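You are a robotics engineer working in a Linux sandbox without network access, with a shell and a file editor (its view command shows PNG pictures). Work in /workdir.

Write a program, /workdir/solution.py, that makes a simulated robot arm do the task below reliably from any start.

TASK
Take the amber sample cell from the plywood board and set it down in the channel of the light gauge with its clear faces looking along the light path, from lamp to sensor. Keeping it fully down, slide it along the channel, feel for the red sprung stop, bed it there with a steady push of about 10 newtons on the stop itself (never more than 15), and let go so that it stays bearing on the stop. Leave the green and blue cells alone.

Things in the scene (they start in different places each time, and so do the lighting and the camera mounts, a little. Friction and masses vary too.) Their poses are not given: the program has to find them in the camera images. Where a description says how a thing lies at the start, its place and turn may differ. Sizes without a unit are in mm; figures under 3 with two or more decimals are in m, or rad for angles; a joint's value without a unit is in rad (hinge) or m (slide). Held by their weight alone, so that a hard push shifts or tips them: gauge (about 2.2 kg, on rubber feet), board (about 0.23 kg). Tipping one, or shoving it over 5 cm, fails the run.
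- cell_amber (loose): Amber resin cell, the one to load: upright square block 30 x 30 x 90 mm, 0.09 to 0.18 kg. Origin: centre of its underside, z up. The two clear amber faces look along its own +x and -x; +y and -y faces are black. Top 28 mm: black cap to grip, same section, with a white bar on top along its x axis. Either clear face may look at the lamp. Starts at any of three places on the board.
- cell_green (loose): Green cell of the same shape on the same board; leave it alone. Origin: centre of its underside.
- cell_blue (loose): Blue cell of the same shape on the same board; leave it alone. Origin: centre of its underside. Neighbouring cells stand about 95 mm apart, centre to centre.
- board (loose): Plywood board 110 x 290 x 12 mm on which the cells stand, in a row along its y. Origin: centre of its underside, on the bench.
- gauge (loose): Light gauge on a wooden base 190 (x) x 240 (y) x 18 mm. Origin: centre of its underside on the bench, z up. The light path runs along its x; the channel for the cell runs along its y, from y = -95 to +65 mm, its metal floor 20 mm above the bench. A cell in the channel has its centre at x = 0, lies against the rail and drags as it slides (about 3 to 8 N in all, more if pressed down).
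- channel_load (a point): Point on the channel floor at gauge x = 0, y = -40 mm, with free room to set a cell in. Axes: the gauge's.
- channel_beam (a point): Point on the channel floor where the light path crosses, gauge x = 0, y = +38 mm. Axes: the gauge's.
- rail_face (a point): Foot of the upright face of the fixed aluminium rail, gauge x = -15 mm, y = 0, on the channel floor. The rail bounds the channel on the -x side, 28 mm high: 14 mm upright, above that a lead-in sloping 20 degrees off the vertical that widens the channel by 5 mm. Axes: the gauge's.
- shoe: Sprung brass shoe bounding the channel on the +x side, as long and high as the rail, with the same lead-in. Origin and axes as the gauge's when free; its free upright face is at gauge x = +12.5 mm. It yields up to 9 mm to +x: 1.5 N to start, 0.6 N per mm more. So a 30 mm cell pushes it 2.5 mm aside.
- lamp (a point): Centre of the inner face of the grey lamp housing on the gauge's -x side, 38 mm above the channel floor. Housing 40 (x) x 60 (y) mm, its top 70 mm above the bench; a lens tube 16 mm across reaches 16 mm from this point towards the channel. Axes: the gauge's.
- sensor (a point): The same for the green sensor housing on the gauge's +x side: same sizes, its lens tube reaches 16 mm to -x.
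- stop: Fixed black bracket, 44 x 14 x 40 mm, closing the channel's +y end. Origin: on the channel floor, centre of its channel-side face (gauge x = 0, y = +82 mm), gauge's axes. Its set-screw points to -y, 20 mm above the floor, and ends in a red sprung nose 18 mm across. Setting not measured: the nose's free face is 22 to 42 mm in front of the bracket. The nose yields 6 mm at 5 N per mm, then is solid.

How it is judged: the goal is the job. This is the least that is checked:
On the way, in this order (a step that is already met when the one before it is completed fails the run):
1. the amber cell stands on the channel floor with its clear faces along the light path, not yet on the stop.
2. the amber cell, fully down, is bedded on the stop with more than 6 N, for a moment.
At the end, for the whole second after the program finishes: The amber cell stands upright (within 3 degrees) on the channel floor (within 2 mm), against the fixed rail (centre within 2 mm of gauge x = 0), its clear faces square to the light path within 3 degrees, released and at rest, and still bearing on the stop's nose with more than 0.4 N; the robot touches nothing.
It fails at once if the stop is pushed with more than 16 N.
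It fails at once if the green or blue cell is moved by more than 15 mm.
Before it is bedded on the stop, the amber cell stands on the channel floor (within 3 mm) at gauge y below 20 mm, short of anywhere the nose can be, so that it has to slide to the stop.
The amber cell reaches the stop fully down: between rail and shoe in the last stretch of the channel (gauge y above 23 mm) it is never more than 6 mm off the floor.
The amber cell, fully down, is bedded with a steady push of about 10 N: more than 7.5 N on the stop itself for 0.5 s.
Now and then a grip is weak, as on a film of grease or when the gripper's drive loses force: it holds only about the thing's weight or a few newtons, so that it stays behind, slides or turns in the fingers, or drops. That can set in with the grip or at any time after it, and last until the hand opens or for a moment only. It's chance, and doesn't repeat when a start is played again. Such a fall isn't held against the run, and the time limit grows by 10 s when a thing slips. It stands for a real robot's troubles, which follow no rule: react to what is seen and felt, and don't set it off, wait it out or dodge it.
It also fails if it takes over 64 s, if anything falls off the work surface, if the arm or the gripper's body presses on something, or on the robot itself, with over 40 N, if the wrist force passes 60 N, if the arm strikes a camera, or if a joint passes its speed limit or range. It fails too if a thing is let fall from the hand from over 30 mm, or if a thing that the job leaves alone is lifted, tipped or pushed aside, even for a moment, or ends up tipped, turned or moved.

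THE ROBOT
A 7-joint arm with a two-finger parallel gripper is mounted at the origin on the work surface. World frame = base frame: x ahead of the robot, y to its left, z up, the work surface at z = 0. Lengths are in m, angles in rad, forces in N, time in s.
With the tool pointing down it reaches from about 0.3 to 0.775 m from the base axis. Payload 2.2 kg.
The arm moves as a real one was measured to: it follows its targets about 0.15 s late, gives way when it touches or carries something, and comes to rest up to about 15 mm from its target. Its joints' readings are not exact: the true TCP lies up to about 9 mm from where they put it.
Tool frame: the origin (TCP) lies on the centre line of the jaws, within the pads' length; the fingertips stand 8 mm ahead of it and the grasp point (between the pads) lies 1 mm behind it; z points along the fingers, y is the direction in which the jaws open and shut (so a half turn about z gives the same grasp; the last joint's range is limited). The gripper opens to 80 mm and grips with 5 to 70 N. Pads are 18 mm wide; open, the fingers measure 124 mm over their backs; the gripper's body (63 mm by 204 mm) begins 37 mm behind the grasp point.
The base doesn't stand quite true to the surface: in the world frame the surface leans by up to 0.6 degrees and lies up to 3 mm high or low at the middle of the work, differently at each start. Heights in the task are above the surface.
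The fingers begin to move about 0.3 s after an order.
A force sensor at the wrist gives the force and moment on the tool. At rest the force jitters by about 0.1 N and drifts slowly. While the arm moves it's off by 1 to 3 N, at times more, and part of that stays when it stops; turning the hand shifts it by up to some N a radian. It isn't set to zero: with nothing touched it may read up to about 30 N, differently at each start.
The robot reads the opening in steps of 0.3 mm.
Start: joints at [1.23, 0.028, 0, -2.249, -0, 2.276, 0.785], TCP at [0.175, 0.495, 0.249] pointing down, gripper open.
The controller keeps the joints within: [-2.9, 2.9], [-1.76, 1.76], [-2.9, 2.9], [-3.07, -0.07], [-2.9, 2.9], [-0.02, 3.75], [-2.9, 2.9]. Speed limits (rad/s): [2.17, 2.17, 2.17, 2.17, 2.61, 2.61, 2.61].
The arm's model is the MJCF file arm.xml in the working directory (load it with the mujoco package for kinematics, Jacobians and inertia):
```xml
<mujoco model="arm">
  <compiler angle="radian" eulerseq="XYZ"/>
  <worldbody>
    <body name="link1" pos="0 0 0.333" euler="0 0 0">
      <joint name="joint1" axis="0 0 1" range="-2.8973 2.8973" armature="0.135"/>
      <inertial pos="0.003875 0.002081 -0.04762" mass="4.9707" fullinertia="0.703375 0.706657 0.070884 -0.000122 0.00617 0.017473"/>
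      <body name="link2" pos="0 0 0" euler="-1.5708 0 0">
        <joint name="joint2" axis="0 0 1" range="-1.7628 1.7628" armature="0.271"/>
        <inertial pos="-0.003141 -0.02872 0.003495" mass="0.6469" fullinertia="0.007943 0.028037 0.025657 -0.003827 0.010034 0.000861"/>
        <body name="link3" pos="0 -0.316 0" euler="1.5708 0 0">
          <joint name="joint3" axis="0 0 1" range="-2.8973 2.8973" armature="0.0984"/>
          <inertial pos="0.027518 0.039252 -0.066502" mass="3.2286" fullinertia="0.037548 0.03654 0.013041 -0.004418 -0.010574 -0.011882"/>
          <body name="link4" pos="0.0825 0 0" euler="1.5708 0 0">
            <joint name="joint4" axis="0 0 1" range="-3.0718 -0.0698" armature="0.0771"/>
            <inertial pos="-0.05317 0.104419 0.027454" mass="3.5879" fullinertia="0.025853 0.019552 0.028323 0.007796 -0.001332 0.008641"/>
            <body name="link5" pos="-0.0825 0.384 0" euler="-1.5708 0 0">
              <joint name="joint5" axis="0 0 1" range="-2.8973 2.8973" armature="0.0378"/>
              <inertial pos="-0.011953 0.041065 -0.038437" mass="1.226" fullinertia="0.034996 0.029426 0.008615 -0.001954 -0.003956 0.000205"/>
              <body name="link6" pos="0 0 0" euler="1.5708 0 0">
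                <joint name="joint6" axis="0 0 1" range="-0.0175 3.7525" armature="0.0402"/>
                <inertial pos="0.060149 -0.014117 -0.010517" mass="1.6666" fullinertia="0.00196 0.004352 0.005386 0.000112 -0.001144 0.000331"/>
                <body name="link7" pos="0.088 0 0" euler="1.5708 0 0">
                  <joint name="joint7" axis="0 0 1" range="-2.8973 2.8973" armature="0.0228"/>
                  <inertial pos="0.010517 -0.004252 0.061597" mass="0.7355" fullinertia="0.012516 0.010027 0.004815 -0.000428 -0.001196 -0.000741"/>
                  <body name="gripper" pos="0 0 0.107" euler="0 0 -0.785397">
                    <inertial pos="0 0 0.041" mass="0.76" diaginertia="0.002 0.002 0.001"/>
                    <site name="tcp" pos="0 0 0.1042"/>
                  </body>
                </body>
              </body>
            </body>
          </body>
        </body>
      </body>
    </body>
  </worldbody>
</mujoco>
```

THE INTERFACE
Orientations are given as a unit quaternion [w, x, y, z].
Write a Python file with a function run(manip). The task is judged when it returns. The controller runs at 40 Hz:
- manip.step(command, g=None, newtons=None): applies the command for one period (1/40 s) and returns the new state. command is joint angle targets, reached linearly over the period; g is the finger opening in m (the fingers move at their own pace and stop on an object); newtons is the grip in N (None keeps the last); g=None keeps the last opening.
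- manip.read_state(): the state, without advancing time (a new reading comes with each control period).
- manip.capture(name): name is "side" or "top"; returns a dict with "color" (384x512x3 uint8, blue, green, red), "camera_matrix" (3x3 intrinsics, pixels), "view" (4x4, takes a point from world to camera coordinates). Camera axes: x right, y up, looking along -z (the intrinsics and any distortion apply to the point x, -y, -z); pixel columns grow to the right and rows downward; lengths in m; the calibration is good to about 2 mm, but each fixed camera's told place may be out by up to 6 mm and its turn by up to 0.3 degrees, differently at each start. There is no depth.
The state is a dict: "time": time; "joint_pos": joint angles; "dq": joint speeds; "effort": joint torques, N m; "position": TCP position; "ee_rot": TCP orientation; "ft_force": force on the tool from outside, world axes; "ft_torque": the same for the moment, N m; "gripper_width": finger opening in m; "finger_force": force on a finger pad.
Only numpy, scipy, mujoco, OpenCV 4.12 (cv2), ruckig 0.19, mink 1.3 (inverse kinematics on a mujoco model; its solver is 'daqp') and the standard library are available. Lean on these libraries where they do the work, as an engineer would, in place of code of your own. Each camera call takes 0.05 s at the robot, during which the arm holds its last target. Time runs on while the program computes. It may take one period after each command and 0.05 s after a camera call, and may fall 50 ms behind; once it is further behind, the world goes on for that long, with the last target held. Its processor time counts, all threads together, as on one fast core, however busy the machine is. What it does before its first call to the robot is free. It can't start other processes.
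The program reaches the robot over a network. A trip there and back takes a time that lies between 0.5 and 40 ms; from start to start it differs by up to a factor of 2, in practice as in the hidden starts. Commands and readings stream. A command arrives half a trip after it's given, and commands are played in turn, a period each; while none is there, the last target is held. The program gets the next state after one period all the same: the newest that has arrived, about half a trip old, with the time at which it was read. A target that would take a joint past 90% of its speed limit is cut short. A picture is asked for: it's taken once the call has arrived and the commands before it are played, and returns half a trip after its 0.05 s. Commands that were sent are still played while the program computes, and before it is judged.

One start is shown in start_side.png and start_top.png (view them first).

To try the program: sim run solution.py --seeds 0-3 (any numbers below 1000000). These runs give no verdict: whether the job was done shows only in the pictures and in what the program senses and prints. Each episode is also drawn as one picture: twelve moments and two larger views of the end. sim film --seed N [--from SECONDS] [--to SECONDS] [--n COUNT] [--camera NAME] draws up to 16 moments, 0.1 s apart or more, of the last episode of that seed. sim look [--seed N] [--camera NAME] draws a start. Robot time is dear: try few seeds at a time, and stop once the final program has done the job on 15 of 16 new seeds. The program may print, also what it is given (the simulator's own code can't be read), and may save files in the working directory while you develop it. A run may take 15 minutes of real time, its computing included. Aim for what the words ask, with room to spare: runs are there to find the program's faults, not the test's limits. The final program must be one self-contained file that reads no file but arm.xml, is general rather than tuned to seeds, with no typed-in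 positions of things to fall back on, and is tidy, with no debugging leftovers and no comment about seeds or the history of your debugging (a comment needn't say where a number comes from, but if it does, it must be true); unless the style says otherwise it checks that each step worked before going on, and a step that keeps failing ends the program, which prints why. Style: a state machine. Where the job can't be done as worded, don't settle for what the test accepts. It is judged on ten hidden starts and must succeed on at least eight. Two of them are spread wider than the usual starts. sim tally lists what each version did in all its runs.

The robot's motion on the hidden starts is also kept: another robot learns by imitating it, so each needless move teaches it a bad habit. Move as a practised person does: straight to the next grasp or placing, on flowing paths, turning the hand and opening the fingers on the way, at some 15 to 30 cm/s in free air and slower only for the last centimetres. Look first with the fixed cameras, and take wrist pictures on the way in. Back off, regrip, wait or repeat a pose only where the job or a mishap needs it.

View /workdir/start_side.png

View /workdir/start_top.png

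```bash
cd /workdir; ls -la; sim --help; sim run --help; sim look --help; sim film --help; nproc; python3 -V
```

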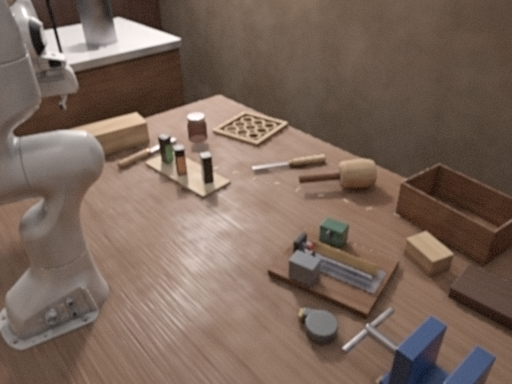

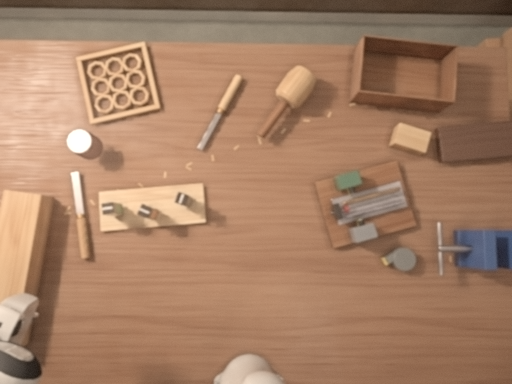

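```text
total 520
drwxr-xr-x  3 agent agent   4096 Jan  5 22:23 .
drwxr-xr-x 23 root  root    4096 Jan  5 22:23 ..
-rw-r--r--  1 agent agent   2543 Jan  1  1970 arm.xml
drwxr-xr-x  2 agent agent   4096 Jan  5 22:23 pics
-rw-r--r--  1 agent agent 274963 Jan  1  1970 start_side.png
-rw-r--r--  1 agent agent 236026 Jan  1  1970 start_top.png
usage: sim [-h] {run,look,film,tally} ...

positional arguments:
  {run,look,film,tally}

options:
  -h, --help            show this help message and exit
usage: sim run [-h] [--seeds SEEDS] [--film] program

positional arguments:
  program

options:
  -h, --help     show this help message and exit
  --seeds SEEDS
  --film
usage: sim look [-h] [--seed SEED] [--camera CAMERA]

options:
  -h, --help       show this help message and exit
  --seed SEED
  --camera CAMERA
usage: sim film [-h] [--seed SEED] [--from START] [--to STOP] [--n N]
                [--camera CAMERA]

options:
  -h, --help       show this help message and exit
  --seed SEED
  --from START
  --to STOP
  --n N
  --camera CAMERA
4
Python 3.13.15
```

```bash
cd /workdir; ls pics; for s in 0 1 2; do sim look --seed $s; done; ls -la . pics; sim tally
```

```text
picture: /workdir/pics/look_1.png
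picture: /workdir/pics/look_2.png
picture: /workdir/pics/look_3.png
.:
total 520
drwxr-xr-x  3 agent agent   4096 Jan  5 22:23 .
drwxr-xr-x 23 root  root    4096 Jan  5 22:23 ..
-rw-r--r--  1 agent agent   2543 Jan  1  1970 arm.xml
drwxr-xr-x  2 agent agent   4096 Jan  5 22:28 pics
-rw-r--r--  1 agent agent 274963 Jan  1  1970 start_side.png
-rw-r--r--  1 agent agent 236026 Jan  1  1970 start_top.png

pics:
total 808
drwxr-xr-x 2 agent agent   4096 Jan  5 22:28 .
drwxr-xr-x 3 agent agent   4096 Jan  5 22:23 ..
-rw-r--r-- 1 agent agent 268772 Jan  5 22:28 look_1.png
-rw-r--r-- 1 agent agent 271947 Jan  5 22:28 look_2.png
-rw-r--r-- 1 agent agent 272004 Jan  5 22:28 look_3.png
no runs yet
```

View /workdir/pics/look_2.png

```bash
cd /workdir; python3 -c "
import cv2
print(cv2.imread('pics/look_1.png').shape)
t=cv2.imread('start_top.png'); s=cv2.imread('start_side.png')
f=lambda im,x,y,w,h: cv2.resize(im[y:y+h,x:x+w],None,fx=6,fy=6,interpolation=cv2.INTER_CUBIC)
import numpy as np
cv2.imwrite('/tmp/z.png',np.vstack([np.hstack([f(t,90,155,130,105),f(t,300,150,140,105)]),np.hstack([f(s,125,110,130,105),f(s,262,212,140,105)])]))
"
```

View /tmp/z.png

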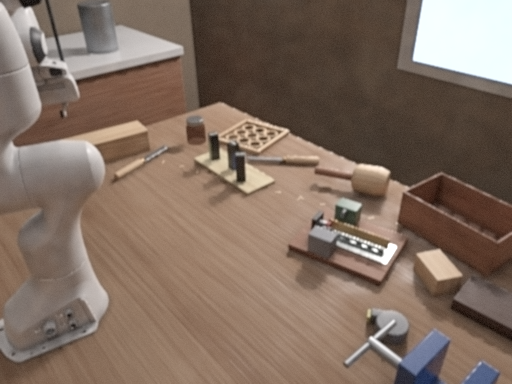

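```text
(384, 512, 3)
```

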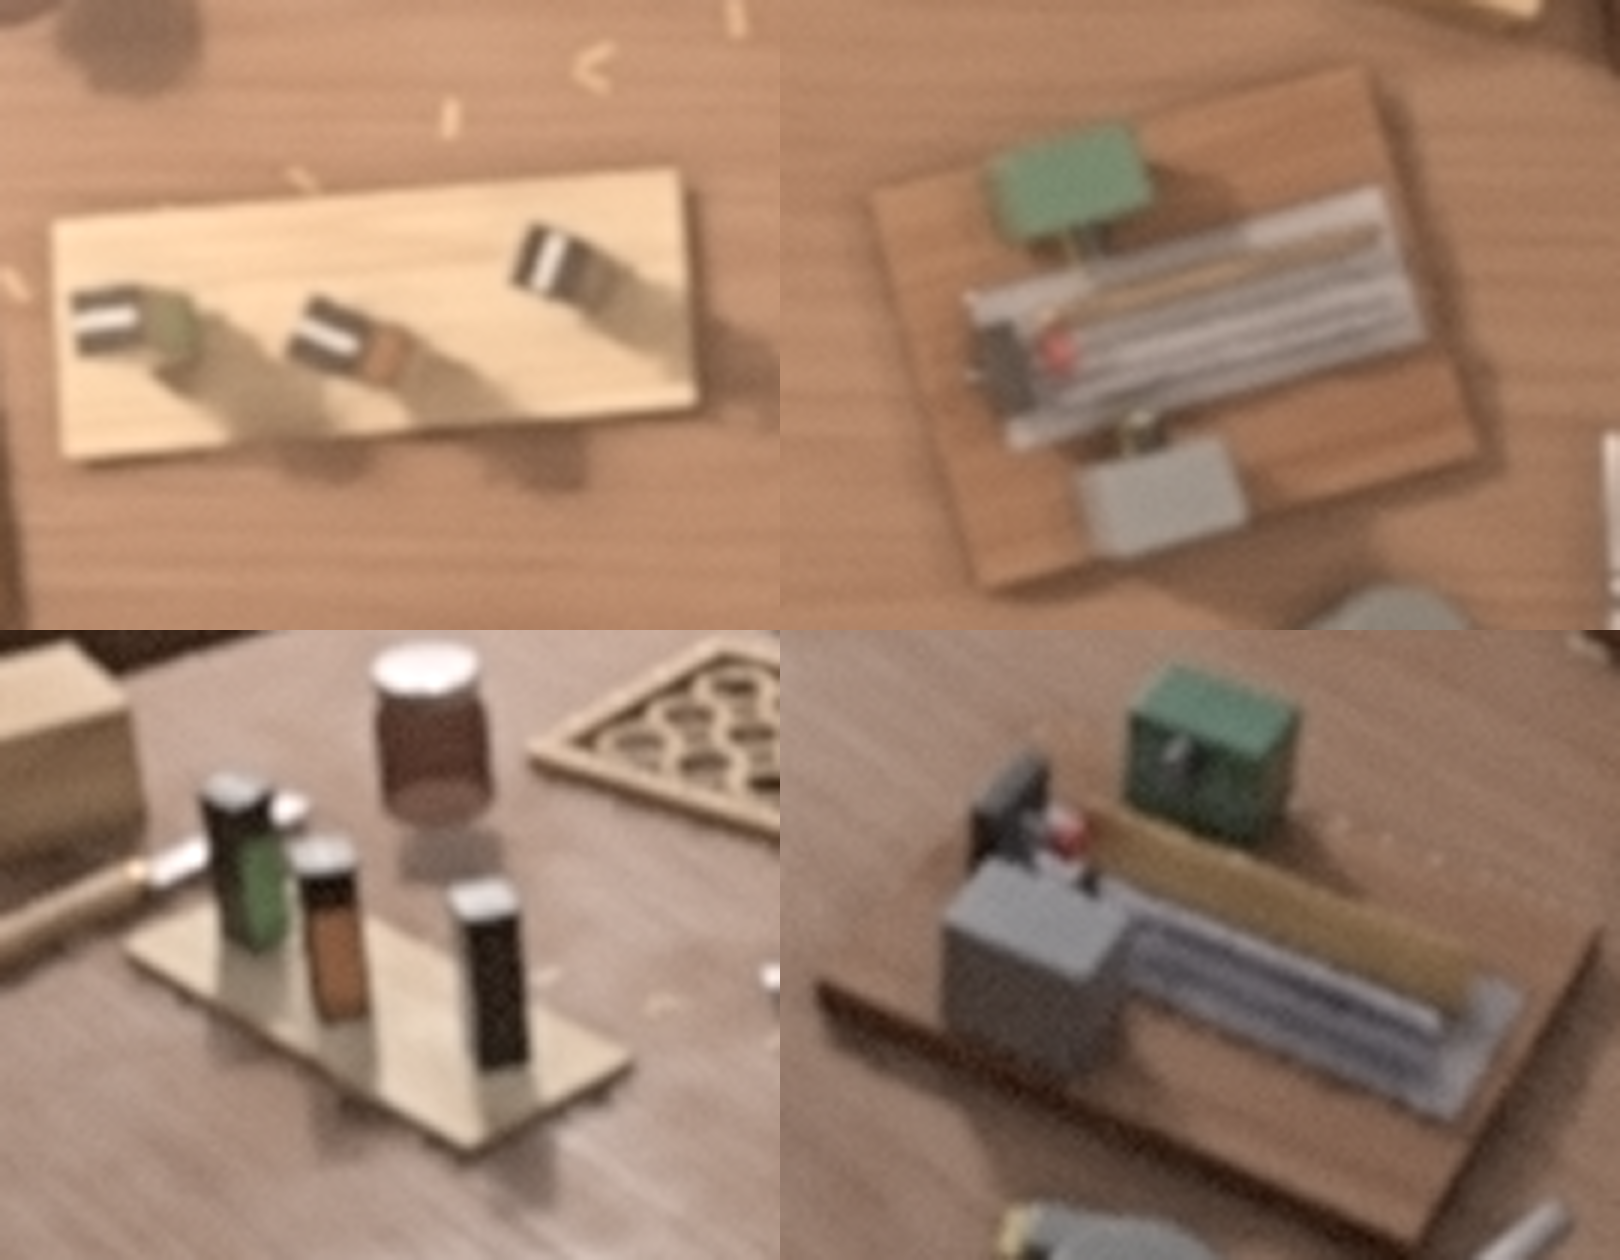

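```bash
cd /workdir; mkdir -p data dev; cat > dev/grab.py <<'E'
import numpy as np, pickle, os, time
def run(manip):
    s=manip.read_state()
    d={'state':s,'top':[manip.capture('top') for _ in range(3)],'side':[manip.capture('side') for _ in range(3)]}
    import hashlib
    h=hashlib.md5(d['top'][0]['view'].tobytes()).hexdigest()[:6]
    pickle.dump(d,open('data/g_%s.pkl'%h,'wb'))
    print('id',h)
    if len(os.listdir('data'))<3:
        print(s)
        for c in('top','side'):
            print({k:v for k,v in d[c][0].items() if k!='color'})
        print(manip.read_state()['time'])
E
time sim run dev/grab.py --seeds 0-3
```

```text
seed 0: ran (1.67 s)
  peaks (forces smoothed over 0.04 s; joint_speed as a share of its limit): {'wrist_N': 0.05, 'joint_speed': 0.0}
  printed:
    id 649dc5
    {'time': 0.0, 'joint_pos': array([ 1.22989432e+00,  3.05871409e-02,  1.28626241e-04, -2.24812751e+00,
           -3.09372817e-07,  2.27633990e+00,  7.85410760e-01]), 'dq': array([-0.00261582, -0.00105423, -0.00246262, -0.00070683,  0.00085529,
            0.0032304 ,  0.00042594]), 'effort': array([-8.54410427e-02, -2.99779763e+01, -1.63392739e-02,  2.11404694e+01,
            4.69819298e-01,  2.34639883e+00, -3.71083518e-02]), 'position': array([0.17546352, 0.49481164, 0.24790001]), 'ee_rot': array([ 6.83573055e-04,  8.16770176e-01,  5.76961931e-01, -9.70870094e-04]), 'ft_force': array([  4.16444458,   7.85108596, -13.14081006]), 'ft_torque': array([ 0.1958566, -0.2569486, -0.0935668]), 'finger_force': 0.0, 'gripper_width': 0.080618}
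    {'camera_matrix': array([[435.44366563,   0.        , 251.79082004],
           [  0.        , 435.44366563, 189.54569638],
           [  0.        ,   0.        ,   1.        ]]), 'view': array([[-0.00732915, -0.99996654, -0.00363226, -0.00472779],
           [ 0.99134462, -0.00774201,  0.13105685, -0.53077874],
           [-0.13108059, -0.00264029,  0.9913682 , -1.13936079],
           [ 0.        ,  0.        ,  0.        ,  1.        ]])}
    {'camera_matrix': array([[445.77284684,   0.        , 255.48820373],
           [  0.        , 445.77284684, 192.05295223],
           [  0.        ,   0.        ,   1.        ]]), 'view': array([[ 0.77283697, -0.63459359,  0.00374088, -0.41375456],
           [ 0.33376923,  0.41147889,  0.84810567, -0.2280975 ],
           [-0.53974171, -0.65419883,  0.52981391, -0.96552478],
           [ 0.        ,  0.        ,  0.        ,  1.        ]])}
    0.3667
seed 1: ran (1.64 s)
  peaks (forces smoothed over 0.04 s; joint_speed as a share of its limit): {'wrist_N': 0.05, 'joint_speed': 0.0}
  printed:
    id 3ea1bb
    {'time': 0.0, 'joint_pos': array([ 1.22990111e+00,  3.06050276e-02,  1.44555097e-04, -2.24813118e+00,
            1.83034727e-06,  2.27636241e+00,  7.85397288e-01]), 'dq': array([-0.00226549,  0.00051992,  0.0029628 ,  0.00188354,  0.00126629,
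            0.00109426,  0.00097926]), 'effort': array([ -0.26206358, -29.76963969,  -0.17983183,  21.25792626,
             0.49566213,   2.37096113,  -0.03728991]), 'position': array([0.17545262, 0.49481739, 0.247891  ]), 'ee_rot': array([ 6.82437906e-04,  8.16760139e-01,  5.76976140e-01, -9.71088193e-04]), 'ft_force': array([ 1.12689312, -7.59373953, -3.39147841]), 'ft_torque': array([-0.08332334,  0.01801125, -0.08678629]), 'finger_force': 0.0, 'gripper_width': 0.080618}
    {'camera_matrix': array([[435.44366563,   0.        , 251.79082004],
           [  0.        , 435.44366563, 189.54569638],
           [  0.        ,   0.        ,   1.        ]]), 'view': array([[-2.00273206e-02, -9.99795415e-01, -2.83442397e-03,
             1.69159178e-02],
           [ 9.91042722e-01, -2.02262254e-02,  1.32004629e-01,
            -5.26616399e-01],
           [-1.32034953e-01, -1.65336225e-04,  9.91245047e-01,
            -1.15923146e+00],
           [ 0.00000000e+00,  0.00000000e+00,  0.00000000e+00,
             1.00000000e+00]])}
    {'camera_matrix': array([[445.77284684,   0.        , 255.48820373],
           [  0.        , 445.77284684, 192.05295223],
           [  0.        ,   0.        ,   1.        ]]), 'view': array([[ 0.76003143, -0.64925457, -0.02864824, -0.39560902],
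           [ 0.37456813,  0.40160191,  0.83571205, -0.24981587],
           [-0.53108468, -0.64589814,  0.54842015, -0.96788997],
           [ 0.        ,  0.        ,  0.        ,  1.        ]])}
    0.3417
seed 2: ran (1.65 s)
  peaks (forces smoothed over 0.04 s; joint_speed as a share of its limit): {'wrist_N': 0.04, 'joint_speed': 0.0}
  printed:
    id 9e9365
seed 3: ran (1.65 s)
  peaks (forces smoothed over 0.04 s; joint_speed as a share of its limit): {'wrist_N': 0.03, 'joint_speed': 0.0}
  printed:
    id 4c4655
4 run

real	0m5.467s
user	0m0.023s
sys	0m0.013s
```

```bash
cd /workdir; sim run dev/grab.py --seeds 4-39 > /tmp/o.txt; python3 - <<'E'
import re,os,pickle,cv2,numpy as np
ids=['649dc5','3ea1bb','9e9365','4c4655']+re.findall(r'id (\w{6})',open('/tmp/o.txt').read())
for i,h in enumerate(ids): os.rename(f'data/g_{h}.pkl',f'data/s{i}.pkl')
pickle.dump({h:i for i,h in enumerate(ids)},open('data/ids.pkl','wb'))
D=[pickle.load(open(f'data/s{i}.pkl','rb')) for i in range(40)]
print(D[0]['top'][0].keys())
for c in('top','side'):
    cv2.imwrite(f'/tmp/{c}.png',np.vstack([np.hstack([D[r*4+k][c][0]['color'] for k in range(4)]) for r in range(4)]))
    a=D[0][c][0]['color'].astype(float)-D[0][c][1]['color']; print(a.std(axis=(0,1)),a.mean())
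E
```

View /tmp/top.png

View /tmp/side.png

```text
dict_keys(['color', 'camera_matrix', 'view'])
[2.2777164  2.35076172 2.44662016] -0.008906046549479166
[3.043053   3.04283877 3.02746387] -0.00042894151475694444
```

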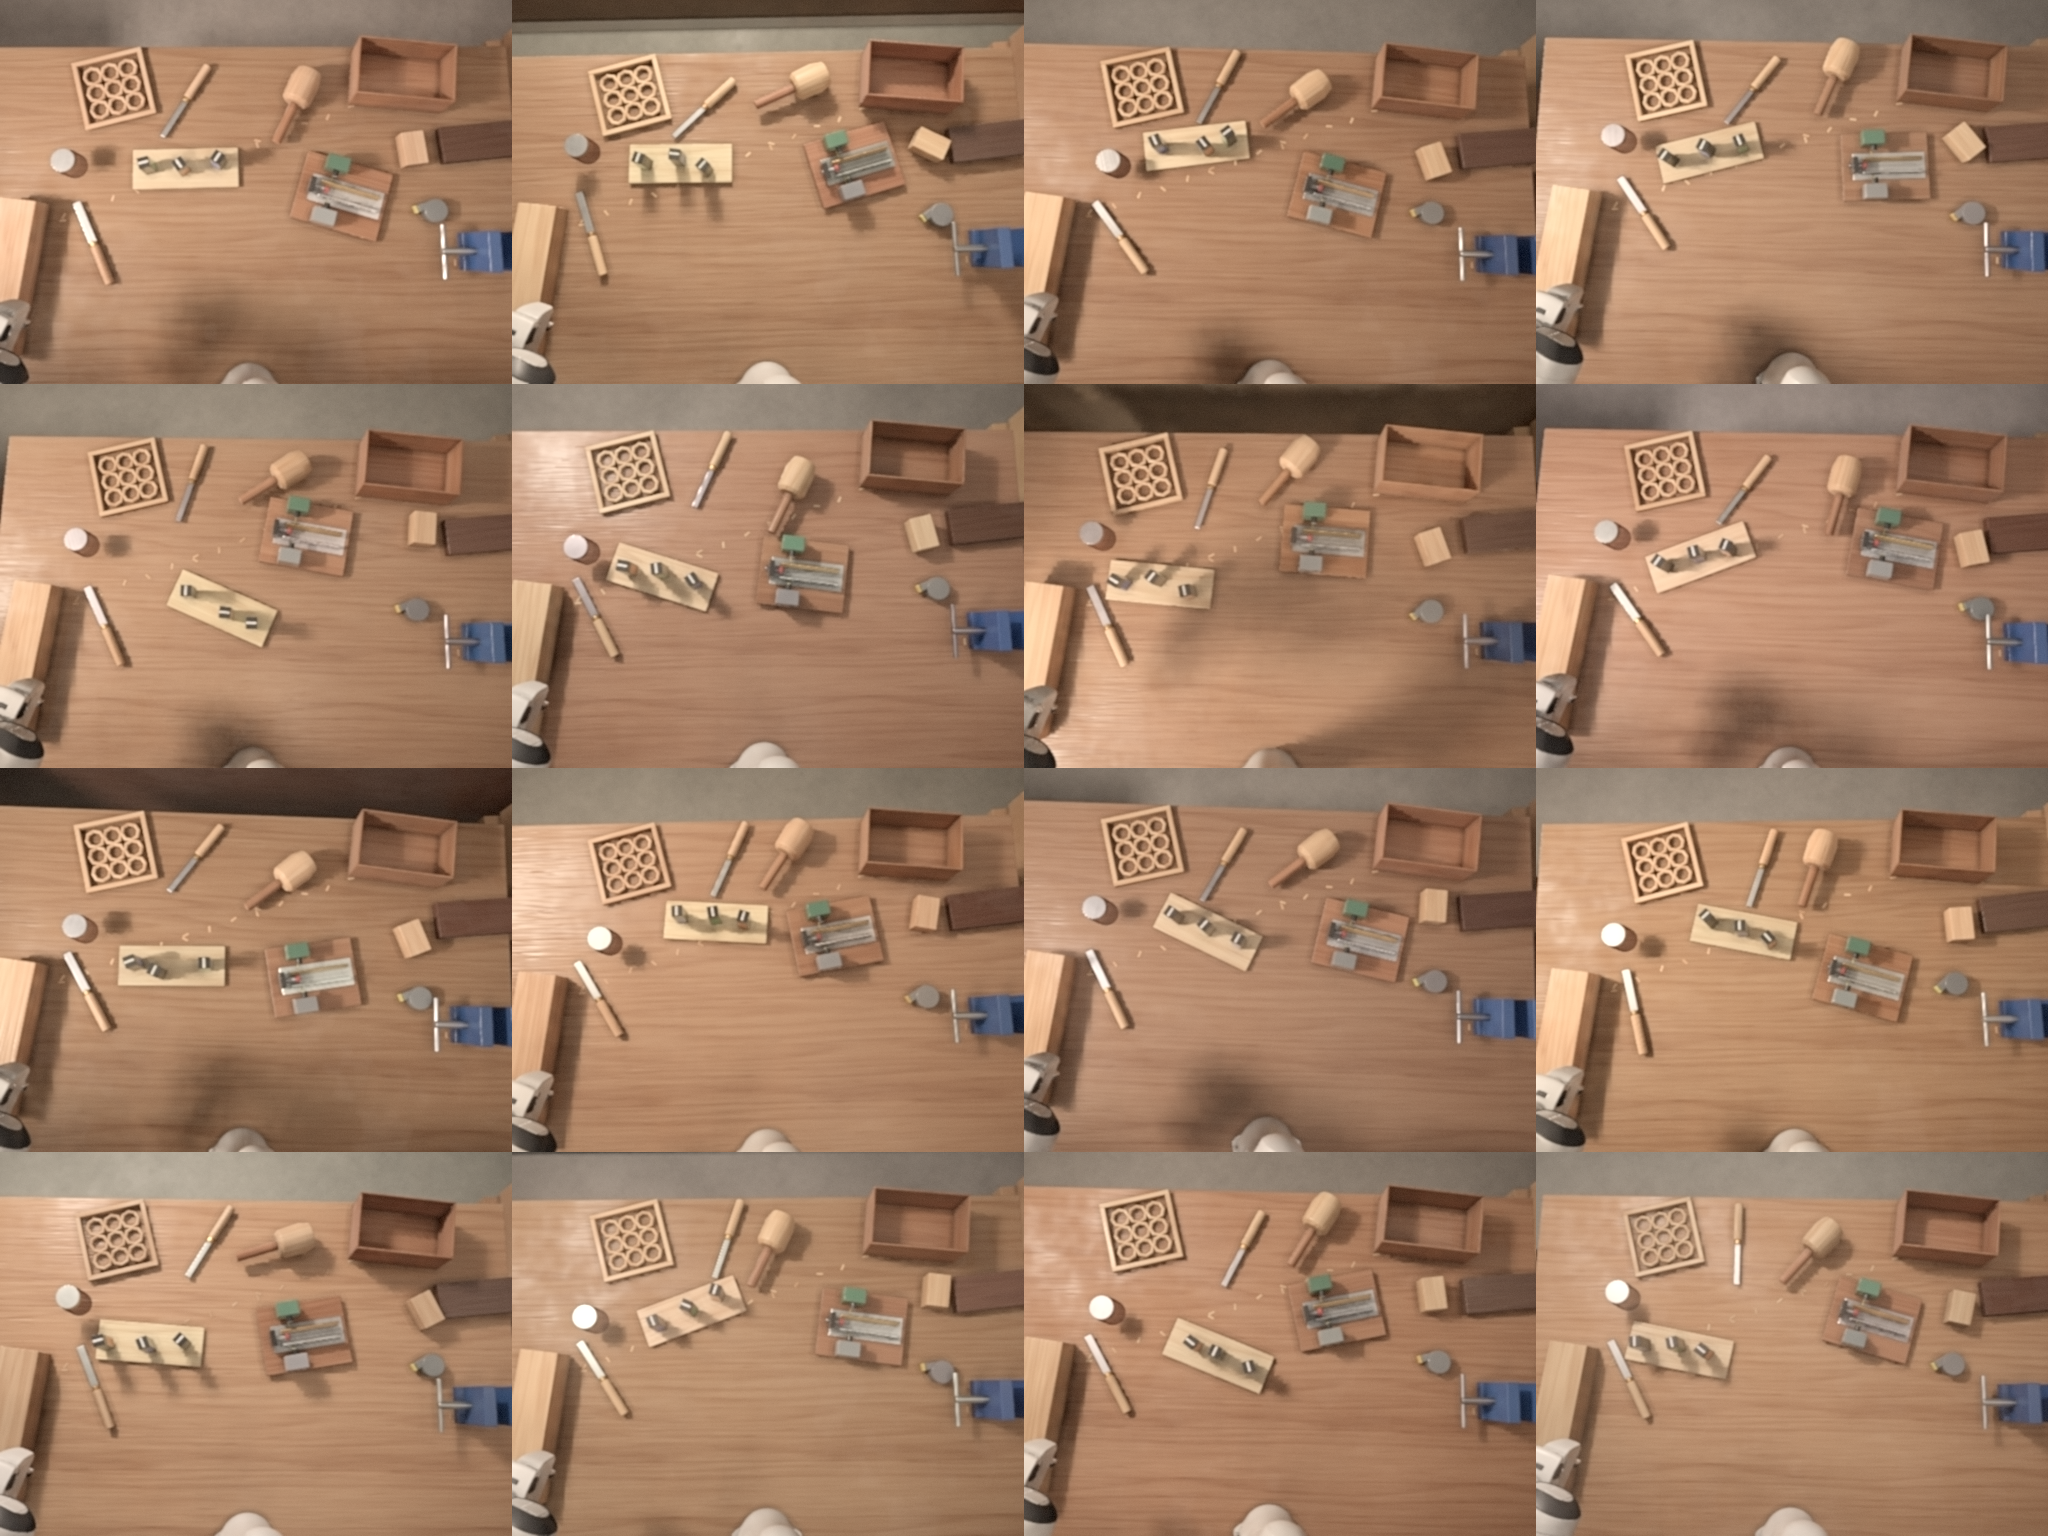

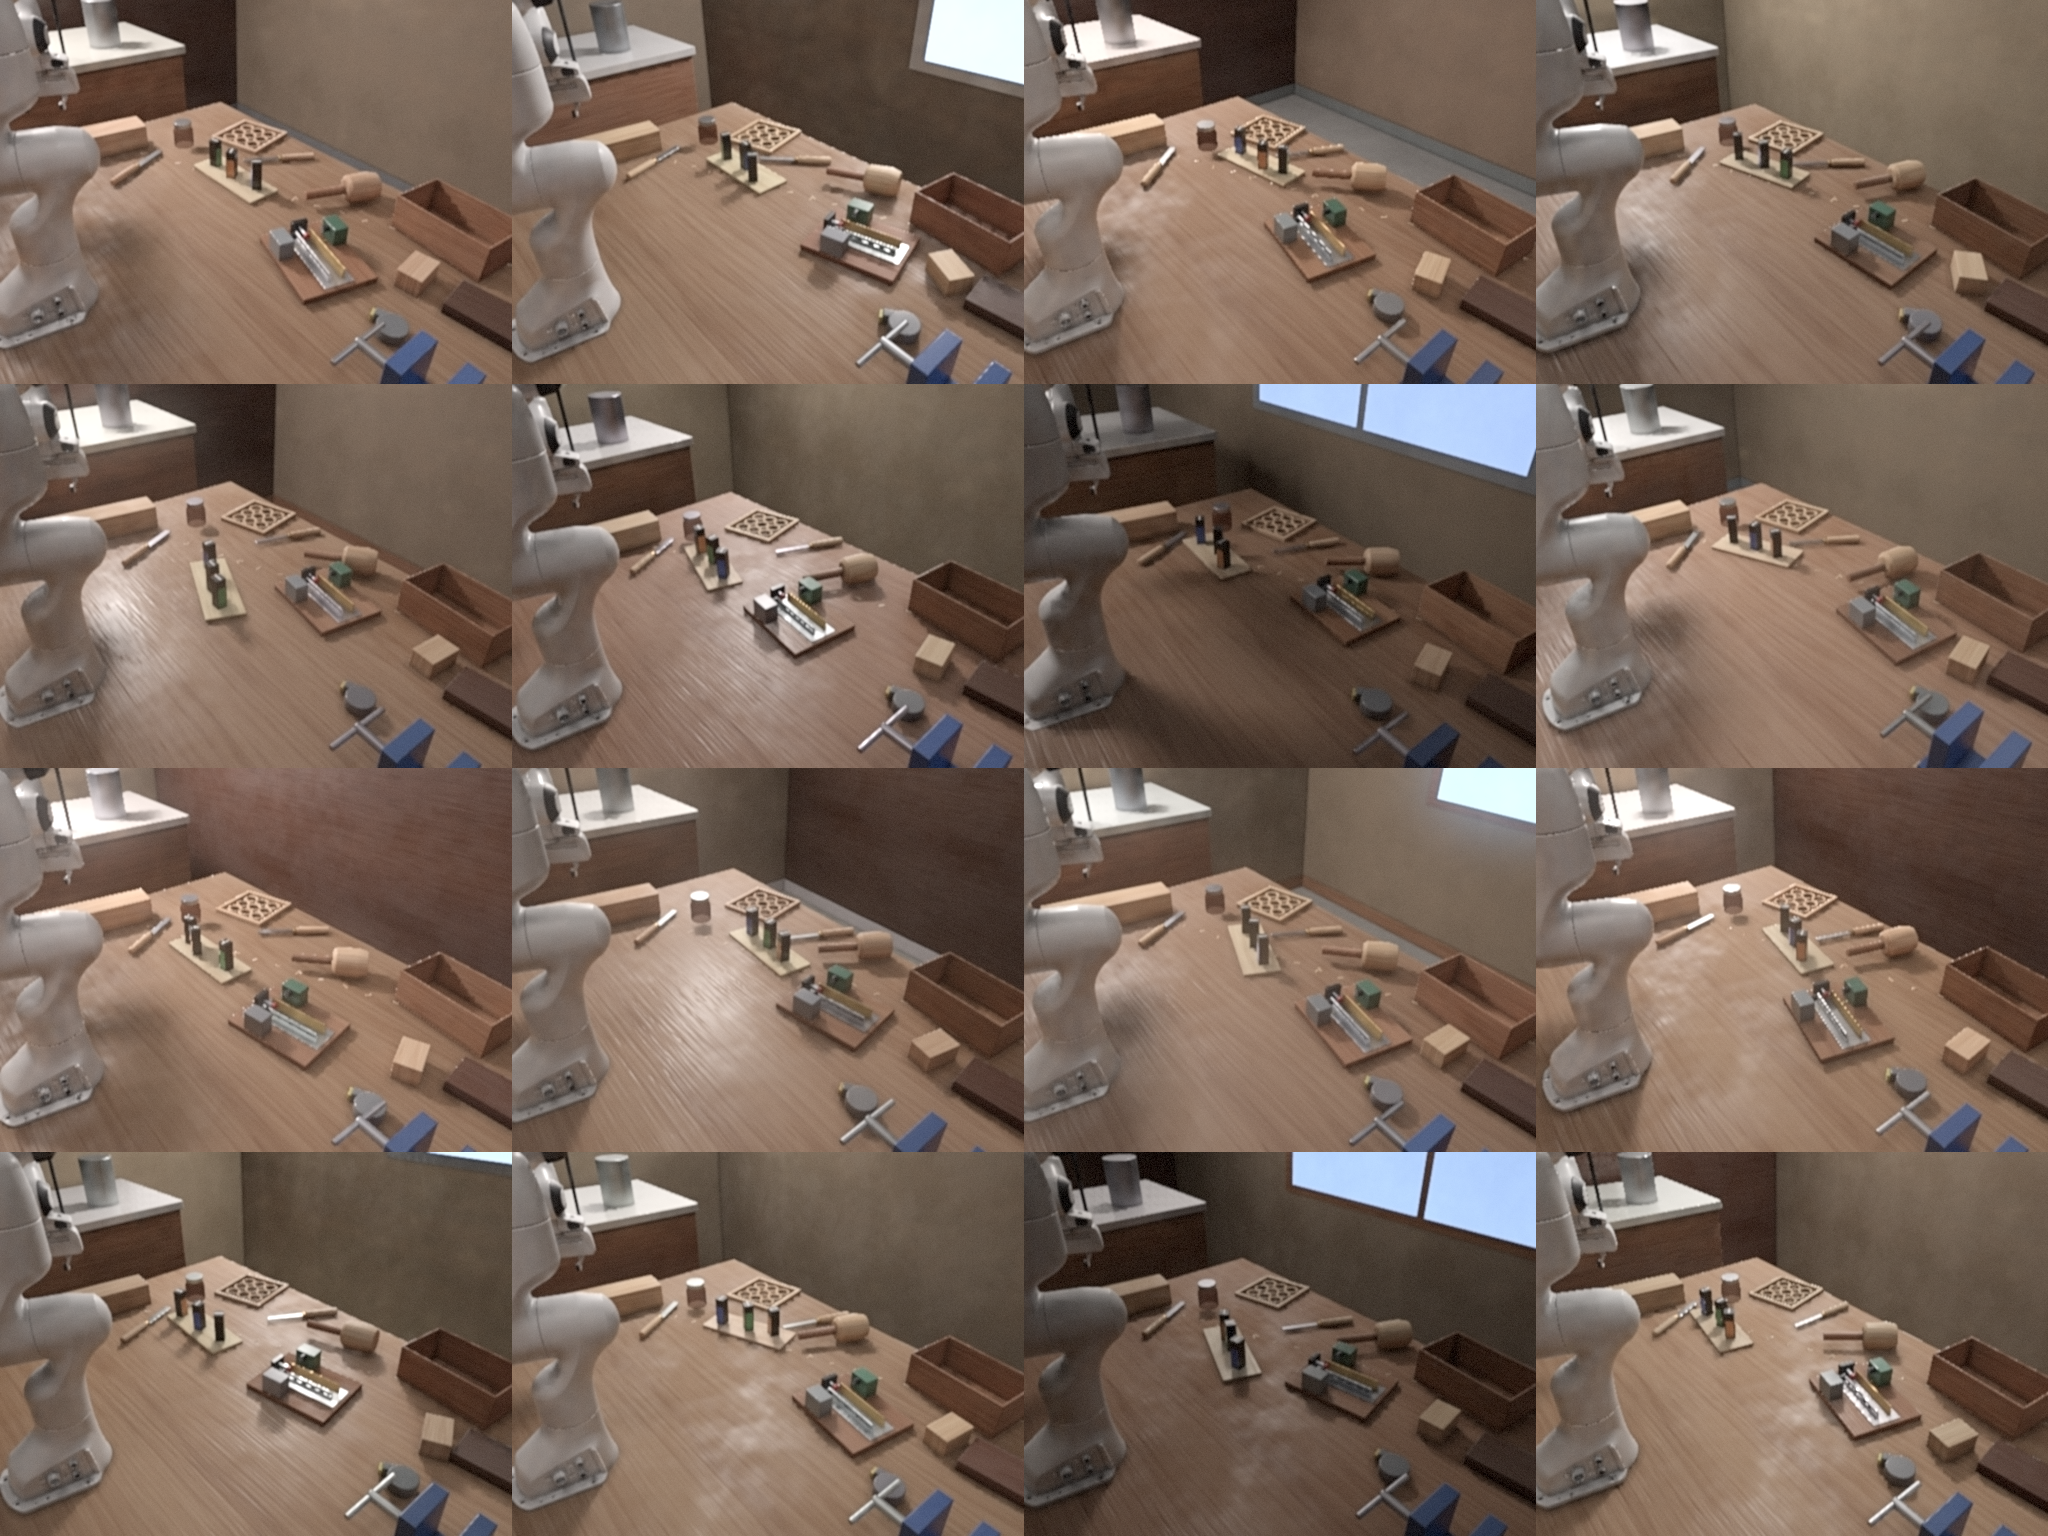

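```bash
cd /workdir; cat > dev/v0.py <<'E'
import numpy as np,cv2,pickle
D=[pickle.load(open(f'data/s{i}.pkl','rb')) for i in range(40)]
class Cam:
    def __init__(s,shots):
        s.img=np.mean([a['color'] for a in shots],0).astype(np.float32)
        s.P=shots[0]['camera_matrix']@np.diag([1,-1,-1])@shots[0]['view'][:3]
        s.c=np.linalg.inv(shots[0]['view'])[:3,3]
    def back(s,uv,z):
        d=np.linalg.solve(s.P[:,:3],[*uv,1]); return s.c+d*(z-s.c[2])/d[2]
    def rect(s,o,ex,ey,size):
        H=s.P@np.c_[np.r_[ex,0],np.r_[ey,0],np.r_[o,1]]
        return cv2.warpPerspective(s.img,H,size,flags=cv2.WARP_INVERSE_MAP|cv2.INTER_CUBIC)
if __name__=='__main__':
    rows=[];rows2=[]
    for i in range(40):
        c=Cam(D[i]['top']); im=cv2.GaussianBlur(c.img,(0,0),1)
        b,g,r=im.transpose(2,0,1)
        n,l,st,ce=cv2.connectedComponentsWithStats(((g>r*1.03)&(g>b*1.12)).astype(np.uint8))
        k=[j for j in range(1,n) if 200<st[j,4]<600]
        p=c.back(ce[k[0]],.07); print(i,len(k),st[k[0],4],p.round(3),im[int(ce[k[0]][1]),int(ce[k[0]][0])].round())
        if i<4:
            rows.append(c.rect(p+[.07,.12,-.03],[0,-.0006,0],[-.0006,0,0],(500,480)))
            s=Cam(D[i]['side']); u=s.P@np.r_[p+[-.07,-.04,-.04],1];u=(u[:2]/u[2]).astype(int)
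            rows2.append(cv2.resize(s.img[u[1]-50:u[1]+50,u[0]-62:u[0]+63],None,fx=8,fy=8,interpolation=cv2.INTER_CUBIC))
    cv2.imwrite('/tmp/z.png',np.vstack([np.hstack(rows),np.hstack(rows2[:2]),np.hstack(rows2[2:])]))
E
python3 dev/v0.py
```

View /tmp/z.png

```text
0 1 264 [ 0.594 -0.236  0.07 ] [112. 138. 118.]
1 1 249 [ 0.654 -0.191  0.07 ] [124. 155. 130.]
2 1 229 [ 0.605 -0.159  0.07 ] [ 95. 120. 100.]
3 1 263 [ 0.652 -0.209  0.07 ] [114. 140. 119.]
4 1 231 [ 0.719 -0.115  0.07 ] [109. 136. 116.]
5 1 297 [ 0.595 -0.084  0.07 ] [121. 148. 121.]
6 1 228 [ 0.702 -0.112  0.07 ] [112. 139. 124.]
7 1 267 [ 0.681 -0.25   0.07 ] [107. 128. 108.]
8 1 248 [ 0.545 -0.135  0.07 ] [111. 136. 115.]
9 1 237 [ 0.662 -0.151  0.07 ] [107. 134. 112.]
10 1 247 [ 0.642 -0.225  0.07 ] [106. 129. 109.]
11 1 233 [ 0.55  -0.176  0.07 ] [105. 130. 109.]
12 1 254 [ 0.612 -0.099  0.07 ] [118. 143. 119.]
13 1 253 [ 0.644 -0.241  0.07 ] [113. 142. 119.]
14 1 229 [ 0.662 -0.118  0.07 ] [104. 129. 111.]
15 1 231 [ 0.661 -0.2    0.07 ] [120. 145. 125.]
16 1 259 [ 0.661 -0.245  0.07 ] [120. 147. 121.]
17 1 228 [ 0.557 -0.217  0.07 ] [114. 137. 120.]
18 1 270 [ 0.659 -0.123  0.07 ] [116. 145. 118.]
19 1 263 [ 0.52  -0.254  0.07 ] [108. 129. 108.]
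Traceback (most recent call last):
  File "/workdir/dev/v0.py", line 20, in <module>
    p=c.back(ce[k[0]],.07); print(i,len(k),st[k[0],4],p.round(3),im[int(ce[k[0]][1]),int(ce[k[0]][0])].round())
                ~^^^
IndexError: list index out of range
```

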